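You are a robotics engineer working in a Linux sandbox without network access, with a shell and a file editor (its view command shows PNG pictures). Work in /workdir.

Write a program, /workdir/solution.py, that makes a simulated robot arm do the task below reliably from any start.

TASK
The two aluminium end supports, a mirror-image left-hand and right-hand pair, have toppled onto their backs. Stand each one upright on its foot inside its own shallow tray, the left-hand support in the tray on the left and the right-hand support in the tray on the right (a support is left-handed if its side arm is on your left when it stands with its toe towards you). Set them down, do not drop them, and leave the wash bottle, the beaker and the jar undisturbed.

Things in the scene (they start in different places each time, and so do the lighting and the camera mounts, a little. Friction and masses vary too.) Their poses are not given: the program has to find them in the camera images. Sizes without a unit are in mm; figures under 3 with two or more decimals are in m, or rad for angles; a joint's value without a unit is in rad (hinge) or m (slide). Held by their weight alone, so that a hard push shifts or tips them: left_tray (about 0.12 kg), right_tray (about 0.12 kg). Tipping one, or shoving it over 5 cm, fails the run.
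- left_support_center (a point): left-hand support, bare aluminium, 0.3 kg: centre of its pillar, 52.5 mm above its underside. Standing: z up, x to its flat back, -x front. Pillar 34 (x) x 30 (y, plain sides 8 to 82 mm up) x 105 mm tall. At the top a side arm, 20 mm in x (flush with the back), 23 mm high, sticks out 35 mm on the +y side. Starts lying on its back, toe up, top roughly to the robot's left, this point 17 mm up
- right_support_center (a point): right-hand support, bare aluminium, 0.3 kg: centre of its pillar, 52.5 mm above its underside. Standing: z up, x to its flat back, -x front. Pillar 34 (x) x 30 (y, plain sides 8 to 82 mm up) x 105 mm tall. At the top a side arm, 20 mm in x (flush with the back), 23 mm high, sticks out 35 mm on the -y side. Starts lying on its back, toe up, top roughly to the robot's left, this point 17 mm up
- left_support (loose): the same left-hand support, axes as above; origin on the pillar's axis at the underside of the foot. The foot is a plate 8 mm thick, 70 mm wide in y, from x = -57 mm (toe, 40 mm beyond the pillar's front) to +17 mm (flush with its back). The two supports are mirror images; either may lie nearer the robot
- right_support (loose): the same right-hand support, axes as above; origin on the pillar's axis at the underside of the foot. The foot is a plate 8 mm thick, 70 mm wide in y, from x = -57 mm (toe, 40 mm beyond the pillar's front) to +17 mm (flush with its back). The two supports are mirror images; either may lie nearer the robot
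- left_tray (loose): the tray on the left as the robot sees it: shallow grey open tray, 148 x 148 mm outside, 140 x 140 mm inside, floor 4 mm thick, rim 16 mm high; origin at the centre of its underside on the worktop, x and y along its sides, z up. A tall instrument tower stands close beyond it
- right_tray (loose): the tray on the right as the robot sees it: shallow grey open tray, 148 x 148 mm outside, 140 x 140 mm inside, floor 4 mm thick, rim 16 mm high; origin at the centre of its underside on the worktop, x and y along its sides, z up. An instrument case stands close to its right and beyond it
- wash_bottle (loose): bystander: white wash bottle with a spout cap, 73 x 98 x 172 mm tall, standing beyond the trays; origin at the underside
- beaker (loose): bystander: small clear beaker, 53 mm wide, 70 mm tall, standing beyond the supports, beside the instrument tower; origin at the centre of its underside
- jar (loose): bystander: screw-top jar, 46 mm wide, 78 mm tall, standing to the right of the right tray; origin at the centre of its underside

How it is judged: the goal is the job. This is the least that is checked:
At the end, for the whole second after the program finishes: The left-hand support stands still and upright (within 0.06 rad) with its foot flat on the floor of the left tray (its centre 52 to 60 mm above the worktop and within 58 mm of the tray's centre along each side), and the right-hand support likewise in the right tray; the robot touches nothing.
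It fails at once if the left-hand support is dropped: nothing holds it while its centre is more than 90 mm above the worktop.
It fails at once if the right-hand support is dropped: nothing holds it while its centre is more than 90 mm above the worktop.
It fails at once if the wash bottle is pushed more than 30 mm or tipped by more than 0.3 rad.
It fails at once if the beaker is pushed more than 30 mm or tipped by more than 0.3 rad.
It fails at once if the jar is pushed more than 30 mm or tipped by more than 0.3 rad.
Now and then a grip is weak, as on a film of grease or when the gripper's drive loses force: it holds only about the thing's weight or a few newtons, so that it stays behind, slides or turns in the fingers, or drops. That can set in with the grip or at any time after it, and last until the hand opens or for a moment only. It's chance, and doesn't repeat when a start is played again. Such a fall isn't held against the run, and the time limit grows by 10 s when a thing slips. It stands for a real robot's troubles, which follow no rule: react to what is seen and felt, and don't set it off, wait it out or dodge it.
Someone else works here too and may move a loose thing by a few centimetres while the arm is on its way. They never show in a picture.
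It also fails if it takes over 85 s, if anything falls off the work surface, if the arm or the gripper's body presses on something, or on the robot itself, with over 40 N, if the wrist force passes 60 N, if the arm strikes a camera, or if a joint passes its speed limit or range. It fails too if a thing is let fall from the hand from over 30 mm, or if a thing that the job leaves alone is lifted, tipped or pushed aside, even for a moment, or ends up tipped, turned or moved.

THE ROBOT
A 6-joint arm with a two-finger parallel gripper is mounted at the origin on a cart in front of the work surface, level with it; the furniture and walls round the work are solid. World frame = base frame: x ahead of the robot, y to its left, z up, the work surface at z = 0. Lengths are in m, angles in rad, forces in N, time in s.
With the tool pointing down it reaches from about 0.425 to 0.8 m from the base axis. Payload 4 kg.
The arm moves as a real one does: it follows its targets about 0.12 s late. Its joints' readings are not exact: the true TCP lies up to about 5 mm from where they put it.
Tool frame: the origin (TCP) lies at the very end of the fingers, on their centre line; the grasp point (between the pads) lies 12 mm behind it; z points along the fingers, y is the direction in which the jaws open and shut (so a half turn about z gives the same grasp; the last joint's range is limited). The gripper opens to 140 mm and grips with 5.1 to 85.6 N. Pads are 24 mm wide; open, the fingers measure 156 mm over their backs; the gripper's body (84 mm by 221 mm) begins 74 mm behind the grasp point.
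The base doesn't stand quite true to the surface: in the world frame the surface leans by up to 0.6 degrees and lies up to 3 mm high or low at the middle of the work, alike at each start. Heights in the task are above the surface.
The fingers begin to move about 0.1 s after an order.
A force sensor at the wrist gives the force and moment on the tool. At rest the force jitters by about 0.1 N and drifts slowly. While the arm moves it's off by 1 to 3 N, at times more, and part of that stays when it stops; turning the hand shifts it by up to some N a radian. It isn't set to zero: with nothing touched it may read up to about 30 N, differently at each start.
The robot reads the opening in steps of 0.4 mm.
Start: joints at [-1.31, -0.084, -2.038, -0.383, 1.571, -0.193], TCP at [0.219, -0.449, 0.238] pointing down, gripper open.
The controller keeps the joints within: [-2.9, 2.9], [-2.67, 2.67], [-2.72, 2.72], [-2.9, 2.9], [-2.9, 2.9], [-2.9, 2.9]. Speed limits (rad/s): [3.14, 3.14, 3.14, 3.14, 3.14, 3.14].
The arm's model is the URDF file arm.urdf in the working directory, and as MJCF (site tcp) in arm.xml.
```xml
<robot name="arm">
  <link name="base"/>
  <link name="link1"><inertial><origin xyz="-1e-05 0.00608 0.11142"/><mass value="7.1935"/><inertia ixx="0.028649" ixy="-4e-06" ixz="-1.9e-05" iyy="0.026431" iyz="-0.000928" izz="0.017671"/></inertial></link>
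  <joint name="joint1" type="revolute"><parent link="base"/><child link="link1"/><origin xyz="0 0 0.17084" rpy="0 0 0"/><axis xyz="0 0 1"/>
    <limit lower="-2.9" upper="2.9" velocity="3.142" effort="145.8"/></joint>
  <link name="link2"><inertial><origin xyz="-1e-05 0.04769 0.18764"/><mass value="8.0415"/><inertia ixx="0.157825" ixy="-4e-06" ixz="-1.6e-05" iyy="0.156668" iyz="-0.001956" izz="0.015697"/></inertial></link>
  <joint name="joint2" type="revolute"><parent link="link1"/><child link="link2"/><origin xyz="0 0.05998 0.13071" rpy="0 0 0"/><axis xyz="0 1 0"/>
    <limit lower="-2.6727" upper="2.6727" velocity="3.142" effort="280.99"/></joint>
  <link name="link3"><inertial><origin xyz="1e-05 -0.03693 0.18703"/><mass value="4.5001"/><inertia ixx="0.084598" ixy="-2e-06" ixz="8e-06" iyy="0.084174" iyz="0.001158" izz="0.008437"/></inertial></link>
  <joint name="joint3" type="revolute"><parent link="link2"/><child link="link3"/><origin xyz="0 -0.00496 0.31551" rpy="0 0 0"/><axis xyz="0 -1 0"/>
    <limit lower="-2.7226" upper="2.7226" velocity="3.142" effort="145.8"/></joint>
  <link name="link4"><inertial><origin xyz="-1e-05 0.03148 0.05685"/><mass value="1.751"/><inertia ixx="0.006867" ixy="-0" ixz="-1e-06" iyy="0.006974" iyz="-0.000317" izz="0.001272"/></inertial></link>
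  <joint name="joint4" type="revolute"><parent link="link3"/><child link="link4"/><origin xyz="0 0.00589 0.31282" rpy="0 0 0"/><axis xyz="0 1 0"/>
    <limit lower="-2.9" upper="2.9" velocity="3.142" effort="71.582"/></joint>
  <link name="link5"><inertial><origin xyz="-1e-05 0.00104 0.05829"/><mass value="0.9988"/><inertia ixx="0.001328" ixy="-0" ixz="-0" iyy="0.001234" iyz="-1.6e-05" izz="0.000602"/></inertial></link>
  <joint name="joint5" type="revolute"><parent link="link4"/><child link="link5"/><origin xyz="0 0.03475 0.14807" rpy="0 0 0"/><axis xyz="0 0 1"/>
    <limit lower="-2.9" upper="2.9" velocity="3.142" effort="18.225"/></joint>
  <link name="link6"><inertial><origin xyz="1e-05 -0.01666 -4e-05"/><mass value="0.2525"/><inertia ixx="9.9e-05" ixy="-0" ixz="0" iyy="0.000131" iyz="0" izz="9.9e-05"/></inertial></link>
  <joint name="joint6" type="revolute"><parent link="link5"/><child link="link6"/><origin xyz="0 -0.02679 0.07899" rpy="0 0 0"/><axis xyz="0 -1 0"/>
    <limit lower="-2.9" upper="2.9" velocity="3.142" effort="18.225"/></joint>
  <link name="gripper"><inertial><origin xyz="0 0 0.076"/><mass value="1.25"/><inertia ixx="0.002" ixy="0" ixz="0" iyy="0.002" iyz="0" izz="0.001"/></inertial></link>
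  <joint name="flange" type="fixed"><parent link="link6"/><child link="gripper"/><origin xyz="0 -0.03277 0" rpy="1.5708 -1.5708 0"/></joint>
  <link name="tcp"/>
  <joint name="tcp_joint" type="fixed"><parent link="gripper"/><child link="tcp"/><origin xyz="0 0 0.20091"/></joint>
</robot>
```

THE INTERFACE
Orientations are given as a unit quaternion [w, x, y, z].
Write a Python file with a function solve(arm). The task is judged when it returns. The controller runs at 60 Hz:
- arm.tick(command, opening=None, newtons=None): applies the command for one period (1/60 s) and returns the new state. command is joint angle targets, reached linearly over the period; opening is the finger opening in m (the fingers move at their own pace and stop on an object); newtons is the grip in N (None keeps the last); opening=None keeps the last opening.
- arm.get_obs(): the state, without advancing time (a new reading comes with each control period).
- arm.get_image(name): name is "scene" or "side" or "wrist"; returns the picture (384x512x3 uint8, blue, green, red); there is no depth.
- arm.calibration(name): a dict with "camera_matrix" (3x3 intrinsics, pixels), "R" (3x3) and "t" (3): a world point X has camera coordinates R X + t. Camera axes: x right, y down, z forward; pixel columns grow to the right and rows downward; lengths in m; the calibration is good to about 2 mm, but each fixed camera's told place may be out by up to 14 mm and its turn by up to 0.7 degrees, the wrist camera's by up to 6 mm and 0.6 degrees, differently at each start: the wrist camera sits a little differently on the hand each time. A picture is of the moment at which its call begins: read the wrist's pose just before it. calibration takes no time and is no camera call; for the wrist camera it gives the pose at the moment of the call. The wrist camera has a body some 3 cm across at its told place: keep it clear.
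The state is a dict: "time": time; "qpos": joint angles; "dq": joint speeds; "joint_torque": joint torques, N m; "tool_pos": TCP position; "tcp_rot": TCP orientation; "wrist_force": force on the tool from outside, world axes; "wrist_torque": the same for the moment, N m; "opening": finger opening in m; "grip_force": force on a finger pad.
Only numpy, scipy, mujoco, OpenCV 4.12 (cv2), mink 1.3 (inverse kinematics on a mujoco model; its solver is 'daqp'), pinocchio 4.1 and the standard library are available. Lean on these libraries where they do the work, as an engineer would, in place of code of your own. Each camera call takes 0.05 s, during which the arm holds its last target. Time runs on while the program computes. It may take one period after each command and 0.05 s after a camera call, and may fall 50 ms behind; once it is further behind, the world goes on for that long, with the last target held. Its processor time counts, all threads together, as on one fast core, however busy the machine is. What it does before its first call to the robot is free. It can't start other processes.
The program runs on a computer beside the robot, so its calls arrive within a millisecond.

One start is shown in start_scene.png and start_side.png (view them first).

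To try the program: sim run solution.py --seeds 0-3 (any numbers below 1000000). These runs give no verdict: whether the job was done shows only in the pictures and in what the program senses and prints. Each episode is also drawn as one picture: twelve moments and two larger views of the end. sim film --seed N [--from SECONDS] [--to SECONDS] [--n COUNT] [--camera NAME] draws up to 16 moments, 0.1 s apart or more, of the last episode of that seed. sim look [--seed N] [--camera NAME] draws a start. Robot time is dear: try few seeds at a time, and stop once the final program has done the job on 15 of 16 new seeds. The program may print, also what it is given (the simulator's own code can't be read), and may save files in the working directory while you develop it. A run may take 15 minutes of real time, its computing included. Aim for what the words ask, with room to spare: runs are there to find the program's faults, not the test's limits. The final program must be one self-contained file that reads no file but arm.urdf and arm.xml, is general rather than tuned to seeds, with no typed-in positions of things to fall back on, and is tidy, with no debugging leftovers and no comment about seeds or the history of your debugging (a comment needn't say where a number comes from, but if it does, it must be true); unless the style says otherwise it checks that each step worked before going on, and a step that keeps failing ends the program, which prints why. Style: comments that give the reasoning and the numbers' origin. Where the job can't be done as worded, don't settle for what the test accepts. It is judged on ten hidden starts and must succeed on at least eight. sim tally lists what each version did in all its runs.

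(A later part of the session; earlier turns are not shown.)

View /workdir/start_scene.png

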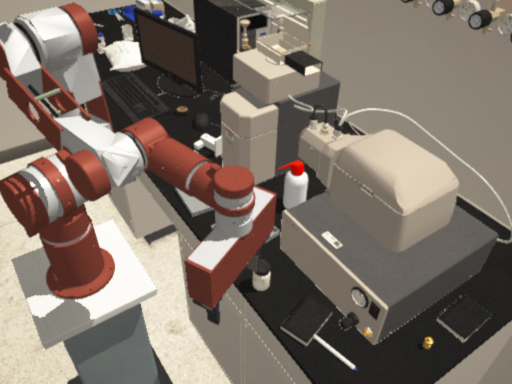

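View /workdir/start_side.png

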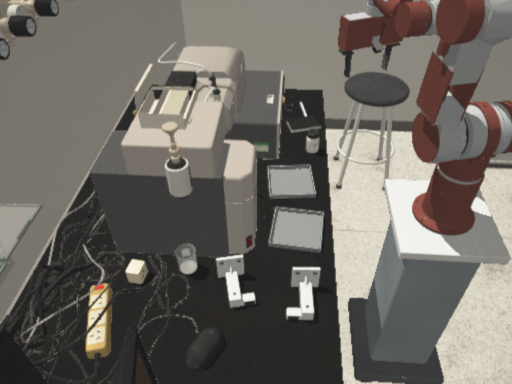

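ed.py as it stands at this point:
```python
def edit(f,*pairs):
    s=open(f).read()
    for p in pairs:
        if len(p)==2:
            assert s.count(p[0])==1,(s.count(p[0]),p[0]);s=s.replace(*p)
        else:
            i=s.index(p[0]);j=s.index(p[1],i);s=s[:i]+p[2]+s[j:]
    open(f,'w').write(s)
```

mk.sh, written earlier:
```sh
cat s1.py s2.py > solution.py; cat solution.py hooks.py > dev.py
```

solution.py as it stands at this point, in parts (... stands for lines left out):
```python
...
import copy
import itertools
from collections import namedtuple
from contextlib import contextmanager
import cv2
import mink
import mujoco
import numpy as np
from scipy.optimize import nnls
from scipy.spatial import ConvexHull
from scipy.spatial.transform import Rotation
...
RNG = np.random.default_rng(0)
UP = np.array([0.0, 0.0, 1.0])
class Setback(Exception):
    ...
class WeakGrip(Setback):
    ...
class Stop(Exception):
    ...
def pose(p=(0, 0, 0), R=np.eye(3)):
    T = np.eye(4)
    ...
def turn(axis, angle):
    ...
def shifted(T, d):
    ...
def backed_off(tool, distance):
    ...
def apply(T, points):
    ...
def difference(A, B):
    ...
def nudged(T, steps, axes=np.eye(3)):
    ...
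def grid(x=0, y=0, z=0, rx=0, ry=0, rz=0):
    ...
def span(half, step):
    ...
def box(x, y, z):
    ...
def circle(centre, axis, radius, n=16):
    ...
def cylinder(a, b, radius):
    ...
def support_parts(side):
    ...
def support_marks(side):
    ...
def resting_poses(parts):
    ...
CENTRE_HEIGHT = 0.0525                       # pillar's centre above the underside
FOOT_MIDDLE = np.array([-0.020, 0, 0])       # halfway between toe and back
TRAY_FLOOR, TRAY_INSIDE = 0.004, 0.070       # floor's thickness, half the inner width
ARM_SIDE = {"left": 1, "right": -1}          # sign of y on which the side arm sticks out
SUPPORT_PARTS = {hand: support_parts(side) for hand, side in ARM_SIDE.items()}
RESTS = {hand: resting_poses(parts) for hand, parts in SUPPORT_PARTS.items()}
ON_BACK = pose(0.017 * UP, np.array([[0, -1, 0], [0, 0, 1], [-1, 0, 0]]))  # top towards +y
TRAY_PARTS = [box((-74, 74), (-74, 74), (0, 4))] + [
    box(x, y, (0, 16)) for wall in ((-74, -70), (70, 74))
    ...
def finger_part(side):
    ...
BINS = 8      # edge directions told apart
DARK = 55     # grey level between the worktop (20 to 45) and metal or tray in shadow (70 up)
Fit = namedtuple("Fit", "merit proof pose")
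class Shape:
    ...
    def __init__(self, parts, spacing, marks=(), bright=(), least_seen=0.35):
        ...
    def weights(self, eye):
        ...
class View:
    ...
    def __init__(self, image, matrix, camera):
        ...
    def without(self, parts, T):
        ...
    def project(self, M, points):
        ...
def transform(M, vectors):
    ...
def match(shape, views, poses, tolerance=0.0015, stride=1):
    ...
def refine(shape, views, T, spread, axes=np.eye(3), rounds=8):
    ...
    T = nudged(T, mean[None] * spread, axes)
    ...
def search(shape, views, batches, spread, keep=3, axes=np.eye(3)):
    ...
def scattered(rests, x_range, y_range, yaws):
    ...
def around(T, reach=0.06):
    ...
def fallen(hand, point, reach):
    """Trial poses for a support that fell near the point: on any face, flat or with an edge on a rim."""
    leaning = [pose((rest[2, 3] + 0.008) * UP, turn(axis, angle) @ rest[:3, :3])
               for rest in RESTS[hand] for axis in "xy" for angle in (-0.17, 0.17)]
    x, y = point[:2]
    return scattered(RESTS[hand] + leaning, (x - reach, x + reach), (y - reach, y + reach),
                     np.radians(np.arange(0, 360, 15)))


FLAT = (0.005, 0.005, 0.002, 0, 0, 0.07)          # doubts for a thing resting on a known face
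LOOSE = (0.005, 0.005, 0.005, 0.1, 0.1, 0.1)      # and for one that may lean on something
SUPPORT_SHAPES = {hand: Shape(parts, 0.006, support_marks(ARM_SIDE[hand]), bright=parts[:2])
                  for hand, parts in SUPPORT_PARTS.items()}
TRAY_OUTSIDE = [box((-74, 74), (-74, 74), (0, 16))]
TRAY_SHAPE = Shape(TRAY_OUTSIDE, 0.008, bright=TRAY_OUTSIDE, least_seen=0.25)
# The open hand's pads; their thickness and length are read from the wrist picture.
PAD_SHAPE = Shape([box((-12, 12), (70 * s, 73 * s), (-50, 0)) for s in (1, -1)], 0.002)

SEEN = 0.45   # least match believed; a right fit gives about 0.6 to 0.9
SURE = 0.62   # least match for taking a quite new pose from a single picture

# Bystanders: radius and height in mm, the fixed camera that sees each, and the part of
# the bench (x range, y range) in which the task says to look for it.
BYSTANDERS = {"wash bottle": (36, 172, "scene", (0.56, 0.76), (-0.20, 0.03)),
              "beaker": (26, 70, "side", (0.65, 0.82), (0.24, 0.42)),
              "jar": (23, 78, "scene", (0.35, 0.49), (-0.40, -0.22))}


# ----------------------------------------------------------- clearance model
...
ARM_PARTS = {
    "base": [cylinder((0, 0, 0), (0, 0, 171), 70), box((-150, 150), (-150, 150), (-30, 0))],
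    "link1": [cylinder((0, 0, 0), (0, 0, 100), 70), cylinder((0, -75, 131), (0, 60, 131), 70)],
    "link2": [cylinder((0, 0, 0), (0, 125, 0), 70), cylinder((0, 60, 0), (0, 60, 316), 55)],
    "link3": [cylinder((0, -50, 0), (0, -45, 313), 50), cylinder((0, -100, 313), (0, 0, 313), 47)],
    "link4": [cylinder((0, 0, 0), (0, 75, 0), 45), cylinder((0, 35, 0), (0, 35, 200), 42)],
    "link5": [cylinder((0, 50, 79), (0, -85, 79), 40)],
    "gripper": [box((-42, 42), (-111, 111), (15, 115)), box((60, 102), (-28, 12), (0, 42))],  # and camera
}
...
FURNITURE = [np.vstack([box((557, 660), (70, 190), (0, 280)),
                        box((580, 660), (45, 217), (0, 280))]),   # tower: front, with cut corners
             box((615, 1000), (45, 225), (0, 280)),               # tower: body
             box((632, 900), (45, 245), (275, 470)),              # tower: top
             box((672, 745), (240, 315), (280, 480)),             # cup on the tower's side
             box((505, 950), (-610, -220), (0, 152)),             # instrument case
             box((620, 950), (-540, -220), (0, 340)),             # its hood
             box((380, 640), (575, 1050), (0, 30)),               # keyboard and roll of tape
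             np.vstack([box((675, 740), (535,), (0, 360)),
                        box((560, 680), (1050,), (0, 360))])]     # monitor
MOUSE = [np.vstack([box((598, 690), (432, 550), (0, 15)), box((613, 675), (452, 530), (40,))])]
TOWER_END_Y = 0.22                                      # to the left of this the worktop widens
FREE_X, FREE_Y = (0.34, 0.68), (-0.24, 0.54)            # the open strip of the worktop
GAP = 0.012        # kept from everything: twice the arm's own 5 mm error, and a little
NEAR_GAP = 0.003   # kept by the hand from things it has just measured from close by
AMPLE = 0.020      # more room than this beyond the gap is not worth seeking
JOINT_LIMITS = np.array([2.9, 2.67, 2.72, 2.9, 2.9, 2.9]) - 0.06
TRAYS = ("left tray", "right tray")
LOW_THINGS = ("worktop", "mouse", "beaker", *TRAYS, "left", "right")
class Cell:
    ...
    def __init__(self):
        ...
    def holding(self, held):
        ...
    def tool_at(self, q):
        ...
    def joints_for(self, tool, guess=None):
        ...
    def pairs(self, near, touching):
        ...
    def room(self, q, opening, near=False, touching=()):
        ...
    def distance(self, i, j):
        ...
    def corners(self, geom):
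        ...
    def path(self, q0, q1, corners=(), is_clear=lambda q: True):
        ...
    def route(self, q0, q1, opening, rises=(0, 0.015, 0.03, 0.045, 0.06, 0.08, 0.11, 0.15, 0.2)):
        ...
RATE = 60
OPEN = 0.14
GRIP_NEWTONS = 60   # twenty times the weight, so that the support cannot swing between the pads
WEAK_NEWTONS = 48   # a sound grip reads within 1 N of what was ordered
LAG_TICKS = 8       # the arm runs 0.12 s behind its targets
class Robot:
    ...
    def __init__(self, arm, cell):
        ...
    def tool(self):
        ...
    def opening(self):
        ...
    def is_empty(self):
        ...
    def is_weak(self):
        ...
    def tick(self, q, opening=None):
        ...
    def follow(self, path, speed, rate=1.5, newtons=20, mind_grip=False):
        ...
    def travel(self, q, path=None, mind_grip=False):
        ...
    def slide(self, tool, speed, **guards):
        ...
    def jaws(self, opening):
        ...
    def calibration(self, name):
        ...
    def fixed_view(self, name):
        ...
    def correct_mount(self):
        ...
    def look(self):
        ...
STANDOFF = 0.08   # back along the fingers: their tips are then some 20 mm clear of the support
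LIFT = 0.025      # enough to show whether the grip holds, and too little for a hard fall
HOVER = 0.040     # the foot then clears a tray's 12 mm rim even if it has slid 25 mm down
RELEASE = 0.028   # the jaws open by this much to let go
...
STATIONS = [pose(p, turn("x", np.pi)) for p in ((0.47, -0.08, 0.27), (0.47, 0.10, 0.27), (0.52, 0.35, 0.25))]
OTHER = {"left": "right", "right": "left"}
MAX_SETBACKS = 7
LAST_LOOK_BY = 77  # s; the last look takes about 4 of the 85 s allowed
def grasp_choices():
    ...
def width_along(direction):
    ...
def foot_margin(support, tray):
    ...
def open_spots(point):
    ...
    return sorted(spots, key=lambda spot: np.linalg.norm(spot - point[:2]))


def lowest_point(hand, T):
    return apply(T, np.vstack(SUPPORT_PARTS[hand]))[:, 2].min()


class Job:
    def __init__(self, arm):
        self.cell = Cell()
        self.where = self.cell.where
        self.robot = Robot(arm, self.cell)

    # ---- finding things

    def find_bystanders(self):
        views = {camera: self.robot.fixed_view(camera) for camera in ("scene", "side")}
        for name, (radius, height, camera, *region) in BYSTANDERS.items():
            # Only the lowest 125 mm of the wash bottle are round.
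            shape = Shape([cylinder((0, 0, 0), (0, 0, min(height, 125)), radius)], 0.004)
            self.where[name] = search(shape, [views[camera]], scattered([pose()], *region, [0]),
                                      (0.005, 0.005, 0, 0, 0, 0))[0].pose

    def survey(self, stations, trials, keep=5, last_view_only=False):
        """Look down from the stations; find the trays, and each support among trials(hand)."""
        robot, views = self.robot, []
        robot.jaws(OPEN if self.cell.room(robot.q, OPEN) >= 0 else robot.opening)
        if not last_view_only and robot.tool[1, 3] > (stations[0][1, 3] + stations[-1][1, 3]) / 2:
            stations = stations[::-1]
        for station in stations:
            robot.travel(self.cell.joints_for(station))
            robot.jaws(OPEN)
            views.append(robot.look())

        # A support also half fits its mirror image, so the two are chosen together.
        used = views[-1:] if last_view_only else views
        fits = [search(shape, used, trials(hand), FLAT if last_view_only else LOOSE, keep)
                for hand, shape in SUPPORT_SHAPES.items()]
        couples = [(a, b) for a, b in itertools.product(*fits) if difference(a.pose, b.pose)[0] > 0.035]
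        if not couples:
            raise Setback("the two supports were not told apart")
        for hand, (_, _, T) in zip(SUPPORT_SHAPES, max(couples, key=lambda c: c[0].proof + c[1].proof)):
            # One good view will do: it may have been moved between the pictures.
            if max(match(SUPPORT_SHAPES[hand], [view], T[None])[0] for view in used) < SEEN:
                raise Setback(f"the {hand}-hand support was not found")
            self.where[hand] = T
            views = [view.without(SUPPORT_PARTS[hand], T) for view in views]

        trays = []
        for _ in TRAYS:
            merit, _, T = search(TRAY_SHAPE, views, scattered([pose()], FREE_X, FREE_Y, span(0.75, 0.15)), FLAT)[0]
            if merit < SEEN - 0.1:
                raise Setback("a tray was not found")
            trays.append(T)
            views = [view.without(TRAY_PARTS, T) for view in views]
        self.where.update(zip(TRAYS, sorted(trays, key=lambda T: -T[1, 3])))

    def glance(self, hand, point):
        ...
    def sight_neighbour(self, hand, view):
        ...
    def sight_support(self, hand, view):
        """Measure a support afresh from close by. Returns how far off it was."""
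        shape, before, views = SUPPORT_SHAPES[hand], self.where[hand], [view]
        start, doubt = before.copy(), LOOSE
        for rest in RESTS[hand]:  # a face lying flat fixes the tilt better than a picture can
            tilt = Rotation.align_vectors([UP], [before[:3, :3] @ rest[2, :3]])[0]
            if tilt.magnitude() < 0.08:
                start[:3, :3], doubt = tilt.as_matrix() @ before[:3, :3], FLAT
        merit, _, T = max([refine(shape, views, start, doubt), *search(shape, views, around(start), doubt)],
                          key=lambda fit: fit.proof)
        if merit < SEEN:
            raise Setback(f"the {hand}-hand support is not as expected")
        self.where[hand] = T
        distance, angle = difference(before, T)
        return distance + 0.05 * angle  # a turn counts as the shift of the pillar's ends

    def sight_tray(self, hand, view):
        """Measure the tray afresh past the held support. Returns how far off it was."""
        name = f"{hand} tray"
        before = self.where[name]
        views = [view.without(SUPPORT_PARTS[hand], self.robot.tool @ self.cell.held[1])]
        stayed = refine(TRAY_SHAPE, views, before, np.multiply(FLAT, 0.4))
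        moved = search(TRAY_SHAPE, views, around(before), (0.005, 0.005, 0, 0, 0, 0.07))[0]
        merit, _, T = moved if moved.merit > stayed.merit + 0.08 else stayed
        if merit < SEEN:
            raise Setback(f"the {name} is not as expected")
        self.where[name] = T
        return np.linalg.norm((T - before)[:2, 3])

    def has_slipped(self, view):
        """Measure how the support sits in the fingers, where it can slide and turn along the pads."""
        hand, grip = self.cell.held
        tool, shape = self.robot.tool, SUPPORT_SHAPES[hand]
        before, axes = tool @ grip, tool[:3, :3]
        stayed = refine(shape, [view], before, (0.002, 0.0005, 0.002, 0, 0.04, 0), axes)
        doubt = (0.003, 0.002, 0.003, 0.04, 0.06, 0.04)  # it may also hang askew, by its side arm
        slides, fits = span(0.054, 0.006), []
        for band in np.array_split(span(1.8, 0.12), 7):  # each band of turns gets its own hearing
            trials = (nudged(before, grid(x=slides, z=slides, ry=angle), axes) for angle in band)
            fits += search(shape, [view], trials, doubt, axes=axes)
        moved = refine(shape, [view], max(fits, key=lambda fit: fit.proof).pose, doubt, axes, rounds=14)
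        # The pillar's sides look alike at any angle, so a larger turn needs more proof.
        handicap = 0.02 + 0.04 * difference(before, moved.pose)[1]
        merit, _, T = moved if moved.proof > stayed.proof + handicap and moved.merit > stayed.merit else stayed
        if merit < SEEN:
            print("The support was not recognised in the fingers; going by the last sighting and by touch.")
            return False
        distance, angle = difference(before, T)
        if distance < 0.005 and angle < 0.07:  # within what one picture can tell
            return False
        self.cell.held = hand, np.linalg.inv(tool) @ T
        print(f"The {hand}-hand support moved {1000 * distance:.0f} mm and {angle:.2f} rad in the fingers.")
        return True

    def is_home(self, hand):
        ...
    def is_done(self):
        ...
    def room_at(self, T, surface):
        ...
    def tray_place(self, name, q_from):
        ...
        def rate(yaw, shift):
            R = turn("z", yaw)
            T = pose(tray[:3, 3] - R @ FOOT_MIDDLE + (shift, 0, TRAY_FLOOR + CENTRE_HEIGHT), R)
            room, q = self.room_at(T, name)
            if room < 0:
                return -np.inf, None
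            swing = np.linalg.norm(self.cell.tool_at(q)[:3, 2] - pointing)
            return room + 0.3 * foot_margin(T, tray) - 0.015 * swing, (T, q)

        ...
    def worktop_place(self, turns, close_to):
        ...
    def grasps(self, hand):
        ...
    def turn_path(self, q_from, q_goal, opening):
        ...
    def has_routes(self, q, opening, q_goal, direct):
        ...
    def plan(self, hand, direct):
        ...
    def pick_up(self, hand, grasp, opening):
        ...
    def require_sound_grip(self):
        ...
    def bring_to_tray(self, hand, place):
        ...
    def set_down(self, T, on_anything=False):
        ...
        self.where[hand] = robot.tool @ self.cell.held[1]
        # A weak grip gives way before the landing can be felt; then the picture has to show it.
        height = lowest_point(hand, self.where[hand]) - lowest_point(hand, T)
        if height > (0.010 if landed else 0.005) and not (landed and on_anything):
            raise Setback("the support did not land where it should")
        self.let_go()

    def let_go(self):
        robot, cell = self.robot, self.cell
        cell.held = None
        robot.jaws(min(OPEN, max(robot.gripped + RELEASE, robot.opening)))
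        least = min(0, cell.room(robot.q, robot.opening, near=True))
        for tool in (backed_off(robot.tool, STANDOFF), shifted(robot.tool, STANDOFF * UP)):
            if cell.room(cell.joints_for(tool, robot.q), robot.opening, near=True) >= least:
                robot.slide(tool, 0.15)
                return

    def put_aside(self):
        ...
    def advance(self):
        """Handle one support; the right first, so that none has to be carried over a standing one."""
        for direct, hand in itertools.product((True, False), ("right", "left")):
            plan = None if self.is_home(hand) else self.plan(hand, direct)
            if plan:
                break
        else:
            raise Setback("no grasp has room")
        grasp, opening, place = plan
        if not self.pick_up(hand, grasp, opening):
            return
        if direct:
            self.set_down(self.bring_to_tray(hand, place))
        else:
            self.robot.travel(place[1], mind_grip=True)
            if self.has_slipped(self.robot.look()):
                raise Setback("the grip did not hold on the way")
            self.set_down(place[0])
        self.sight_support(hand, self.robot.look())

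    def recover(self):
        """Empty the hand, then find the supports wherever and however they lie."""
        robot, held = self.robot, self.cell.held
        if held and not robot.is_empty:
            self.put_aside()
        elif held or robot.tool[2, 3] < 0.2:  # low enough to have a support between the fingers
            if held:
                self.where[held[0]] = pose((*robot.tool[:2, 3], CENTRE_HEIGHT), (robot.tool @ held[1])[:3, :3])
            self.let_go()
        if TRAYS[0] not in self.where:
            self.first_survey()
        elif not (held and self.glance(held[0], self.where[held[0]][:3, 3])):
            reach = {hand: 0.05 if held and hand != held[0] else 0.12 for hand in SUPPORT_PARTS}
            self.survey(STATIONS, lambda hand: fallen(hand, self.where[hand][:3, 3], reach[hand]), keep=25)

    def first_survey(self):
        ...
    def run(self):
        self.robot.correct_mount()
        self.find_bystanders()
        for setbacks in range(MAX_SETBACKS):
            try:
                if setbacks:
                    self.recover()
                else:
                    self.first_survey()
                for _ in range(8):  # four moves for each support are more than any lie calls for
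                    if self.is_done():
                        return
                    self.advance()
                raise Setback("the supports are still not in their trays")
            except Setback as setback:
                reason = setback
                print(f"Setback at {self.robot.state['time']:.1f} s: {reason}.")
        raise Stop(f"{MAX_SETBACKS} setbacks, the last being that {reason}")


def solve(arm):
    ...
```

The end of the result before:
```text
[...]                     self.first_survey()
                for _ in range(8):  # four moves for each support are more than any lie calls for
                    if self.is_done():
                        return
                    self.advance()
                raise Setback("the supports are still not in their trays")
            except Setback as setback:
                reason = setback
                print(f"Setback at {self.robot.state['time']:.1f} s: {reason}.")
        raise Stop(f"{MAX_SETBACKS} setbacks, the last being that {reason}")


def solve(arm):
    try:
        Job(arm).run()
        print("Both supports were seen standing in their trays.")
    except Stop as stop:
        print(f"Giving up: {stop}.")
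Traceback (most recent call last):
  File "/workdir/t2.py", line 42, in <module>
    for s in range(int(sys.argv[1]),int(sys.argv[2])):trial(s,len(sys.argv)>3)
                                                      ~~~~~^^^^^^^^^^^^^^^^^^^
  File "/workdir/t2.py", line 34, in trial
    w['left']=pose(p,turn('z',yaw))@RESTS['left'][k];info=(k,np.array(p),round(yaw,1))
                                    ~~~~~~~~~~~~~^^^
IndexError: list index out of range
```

```bash
cd /workdir; sed -i 's/\[0,1,2,4,5\]/[0,1,2,3,4]/' t2.py; python3 - <<'E'
from ed import edit
edit('s2.py',
('    def find_bystanders','    def survey','''    def find_bystanders(self):
        """Place the bystanders by the fixed cameras; one that the arm hides stays where it was last seen."""
        views = {camera: self.robot.fixed_view(camera) for camera in ("scene", "side")}
        for name, (_, _, camera, *region) in BYSTANDERS.items():
            trials = scattered([pose()], *region, [0])
            merit, _, T = search(BYSTANDER_SHAPES[name], [views[camera]], trials, (0.005, 0.005, 0, 0, 0, 0))[0]
            if merit > (SURE if name in self.where else SEEN):
                self.where[name] = T

'''),
('(-0.40, -0.22))}\n','''(-0.40, -0.22))}
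BYSTANDER_SHAPES = {name: Shape([cylinder((0, 0, 0), (0, 0, min(height, 125)), radius)], 0.004)
                    for name, (radius, height, *_) in BYSTANDERS.items()}  # the bottle less neck and cap
'''),
('''        for direct, hand in itertools.product((True, False)''','''        self.find_bystanders()
        for name in BYSTANDERS.keys() - self.where.keys():
            raise Setback(f"the {name} was not found")
        for direct, hand in itertools.product((True, False)'''),
('''        for name in BYSTANDERS.keys() - self.where.keys():
            raise Setback(f"the {name} was not found")
''','''        missing = BYSTANDERS.keys() - self.where.keys()
        if missing:
            raise Setback(f"not found: {', '.join(sorted(missing))}")
'''),
("            if merit < SEEN - 0.1:\n                raise Setback(\"a tray","            if merit < SEEN:\n                raise Setback(\"a tray"),
("            swing = np.linalg","            # Of two roomy headings, the one that swings the hand less has the simpler route.\n            swing = np.linalg"),
("  # each band of turns gets its own hearing","  # by bands, lest false fits crowd out the true one"),
('''            if held:
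                self.where[held[0]] = pose(''','''            if held:  # until it is seen, take it to be straight below
                self.where[held[0]] = pose('''),
("    def let_go(self):\n",'    def let_go(self):\n        """Open, and draw back along the fingers, or else upwards."""\n'),
("class Job:\n",'class Job:\n    """The task itself. "hand" names a support: "left" or "right"."""\n\n'),
)
E
sh mk.sh; export OPENBLAS_NUM_THREADS=1; python3 t2.py 0 40 w >o3 & python3 t2.py 40 80 w >o2 & python3 - <<'E'
from solution import *
import glob,pickle
np.set_printoptions(precision=2,suppress=True,linewidth=150)
A=[]
for f in glob.glob('d/r_*'):
    R=pickle.load(open(f,'rb'));V={n:View(im,k['camera_matrix'],np.linalg.inv(pose(k['t'],k['R']))) for n,o,k,im in R['looks'][:3]};r=[]
    for n,(_,_,c,*reg) in BYSTANDERS.items():
        x=search(BYSTANDER_SHAPES[n],[V[c]],scattered([pose()],*reg,[0]),(.005,.005,0,0,0,0))[0];r+=[x.merit,*x.pose[:2,3]]
    A.append(r)
print(np.array(A))
E
wait; cat o2 o3 | grep -c FAIL; cat o2 o3|awk '/route/|| /ok/&&$8>4 || /FAIL/&&$12>4'
```

```text
[[ 0.49  0.65 -0.12  0.88  0.75  0.26  0.87  0.41 -0.33]
 [ 0.62  0.65 -0.11  0.9   0.73  0.26  0.84  0.41 -0.32]
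 [ 0.57  0.64 -0.09  0.84  0.75  0.26  0.87  0.38 -0.35]
 [ 0.57  0.66 -0.08  0.85  0.72  0.27  0.72  0.41 -0.3 ]
 [ 0.59  0.64 -0.11  0.88  0.73  0.25  0.81  0.42 -0.32]
 [ 0.6   0.64 -0.1   0.84  0.74  0.26  0.71  0.38 -0.3 ]
 [ 0.64  0.64 -0.13  0.89  0.72  0.27  0.84  0.4  -0.34]
 [ 0.59  0.64 -0.11  0.85  0.72  0.28  0.71  0.39 -0.3 ]
 [ 0.6   0.64 -0.11  0.86  0.73  0.27  0.8   0.41 -0.33]
 [ 0.63  0.65 -0.1   0.86  0.73  0.25  0.77  0.39 -0.32]
 [ 0.62  0.65 -0.08  0.87  0.74  0.26  0.69  0.41 -0.32]
 [ 0.47  0.64 -0.09  0.86  0.72  0.25  0.69  0.38 -0.31]
 [ 0.56  0.66 -0.1   0.87  0.74  0.28  0.76  0.4  -0.32]
 [ 0.61  0.65 -0.12  0.86  0.73  0.27  0.83  0.43 -0.31]
 [ 0.65  0.64 -0.1   0.87  0.74  0.24  0.82  0.4  -0.33]
 [ 0.6   0.61 -0.11  0.86  0.74  0.27  0.87  0.38 -0.32]
 [ 0.59  0.65 -0.1   0.89  0.74  0.25  0.77  0.4  -0.31]
 [ 0.59  0.64 -0.1   0.85  0.73  0.26  0.8   0.41 -0.34]
 [ 0.53  0.65 -0.1   0.87  0.73  0.27  0.85  0.41 -0.31]
 [ 0.54  0.67 -0.06  0.88  0.73  0.28  0.73  0.39 -0.3 ]]
0
Traceback (most recent call last):
  File "/workdir/t2.py", line 42, in <module>
    for s in range(int(sys.argv[1]),int(sys.argv[2])):trial(s,len(sys.argv)>3)
                                                      ~~~~~^^^^^^^^^^^^^^^^^^^
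  File "/workdir/t2.py", line 37, in trial
    while not all(map(j.is_home,hs)) and n<5:j.advance();n+=1
                                             ~~~~~~~~~^^
  File "/workdir/solution.py", line 1076, in advance
    self.find_bystanders()
    ~~~~~~~~~~~~~~~~~~~~^^
  File "/workdir/solution.py", line 733, in find_bystanders
    views = {camera: self.robot.fixed_view(camera) for camera in ("scene", "side")}
                     ~~~~~~~~~~~~~~~~~~~~~^^^^^^^^
  File "/workdir/solution.py", line 649, in fixed_view
    return View(self.arm.get_image(name), *self.calibration(name))
                ^^^^^^^^^^^^^^^^^^
AttributeError: 'Arm' object has no attribute 'get_image'
Traceback (most recent call last):
  File "/workdir/t2.py", line 42, in <module>
    for s in range(int(sys.argv[1]),int(sys.argv[2])):trial(s,len(sys.argv)>3)
                                                      ~~~~~^^^^^^^^^^^^^^^^^^^
  File "/workdir/t2.py", line 37, in trial
    while not all(map(j.is_home,hs)) and n<5:j.advance();n+=1
                                             ~~~~~~~~~^^
  File "/workdir/solution.py", line 1076, in advance
    self.find_bystanders()
    ~~~~~~~~~~~~~~~~~~~~^^
  File "/workdir/solution.py", line 733, in find_bystanders
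    views = {camera: self.robot.fixed_view(camera) for camera in ("scene", "side")}
                     ~~~~~~~~~~~~~~~~~~~~~^^^^^^^^
  File "/workdir/solution.py", line 649, in fixed_view
    return View(self.arm.get_image(name), *self.calibration(name))
                ^^^^^^^^^^^^^^^^^^
AttributeError: 'Arm' object has no attribute 'get_image'
```

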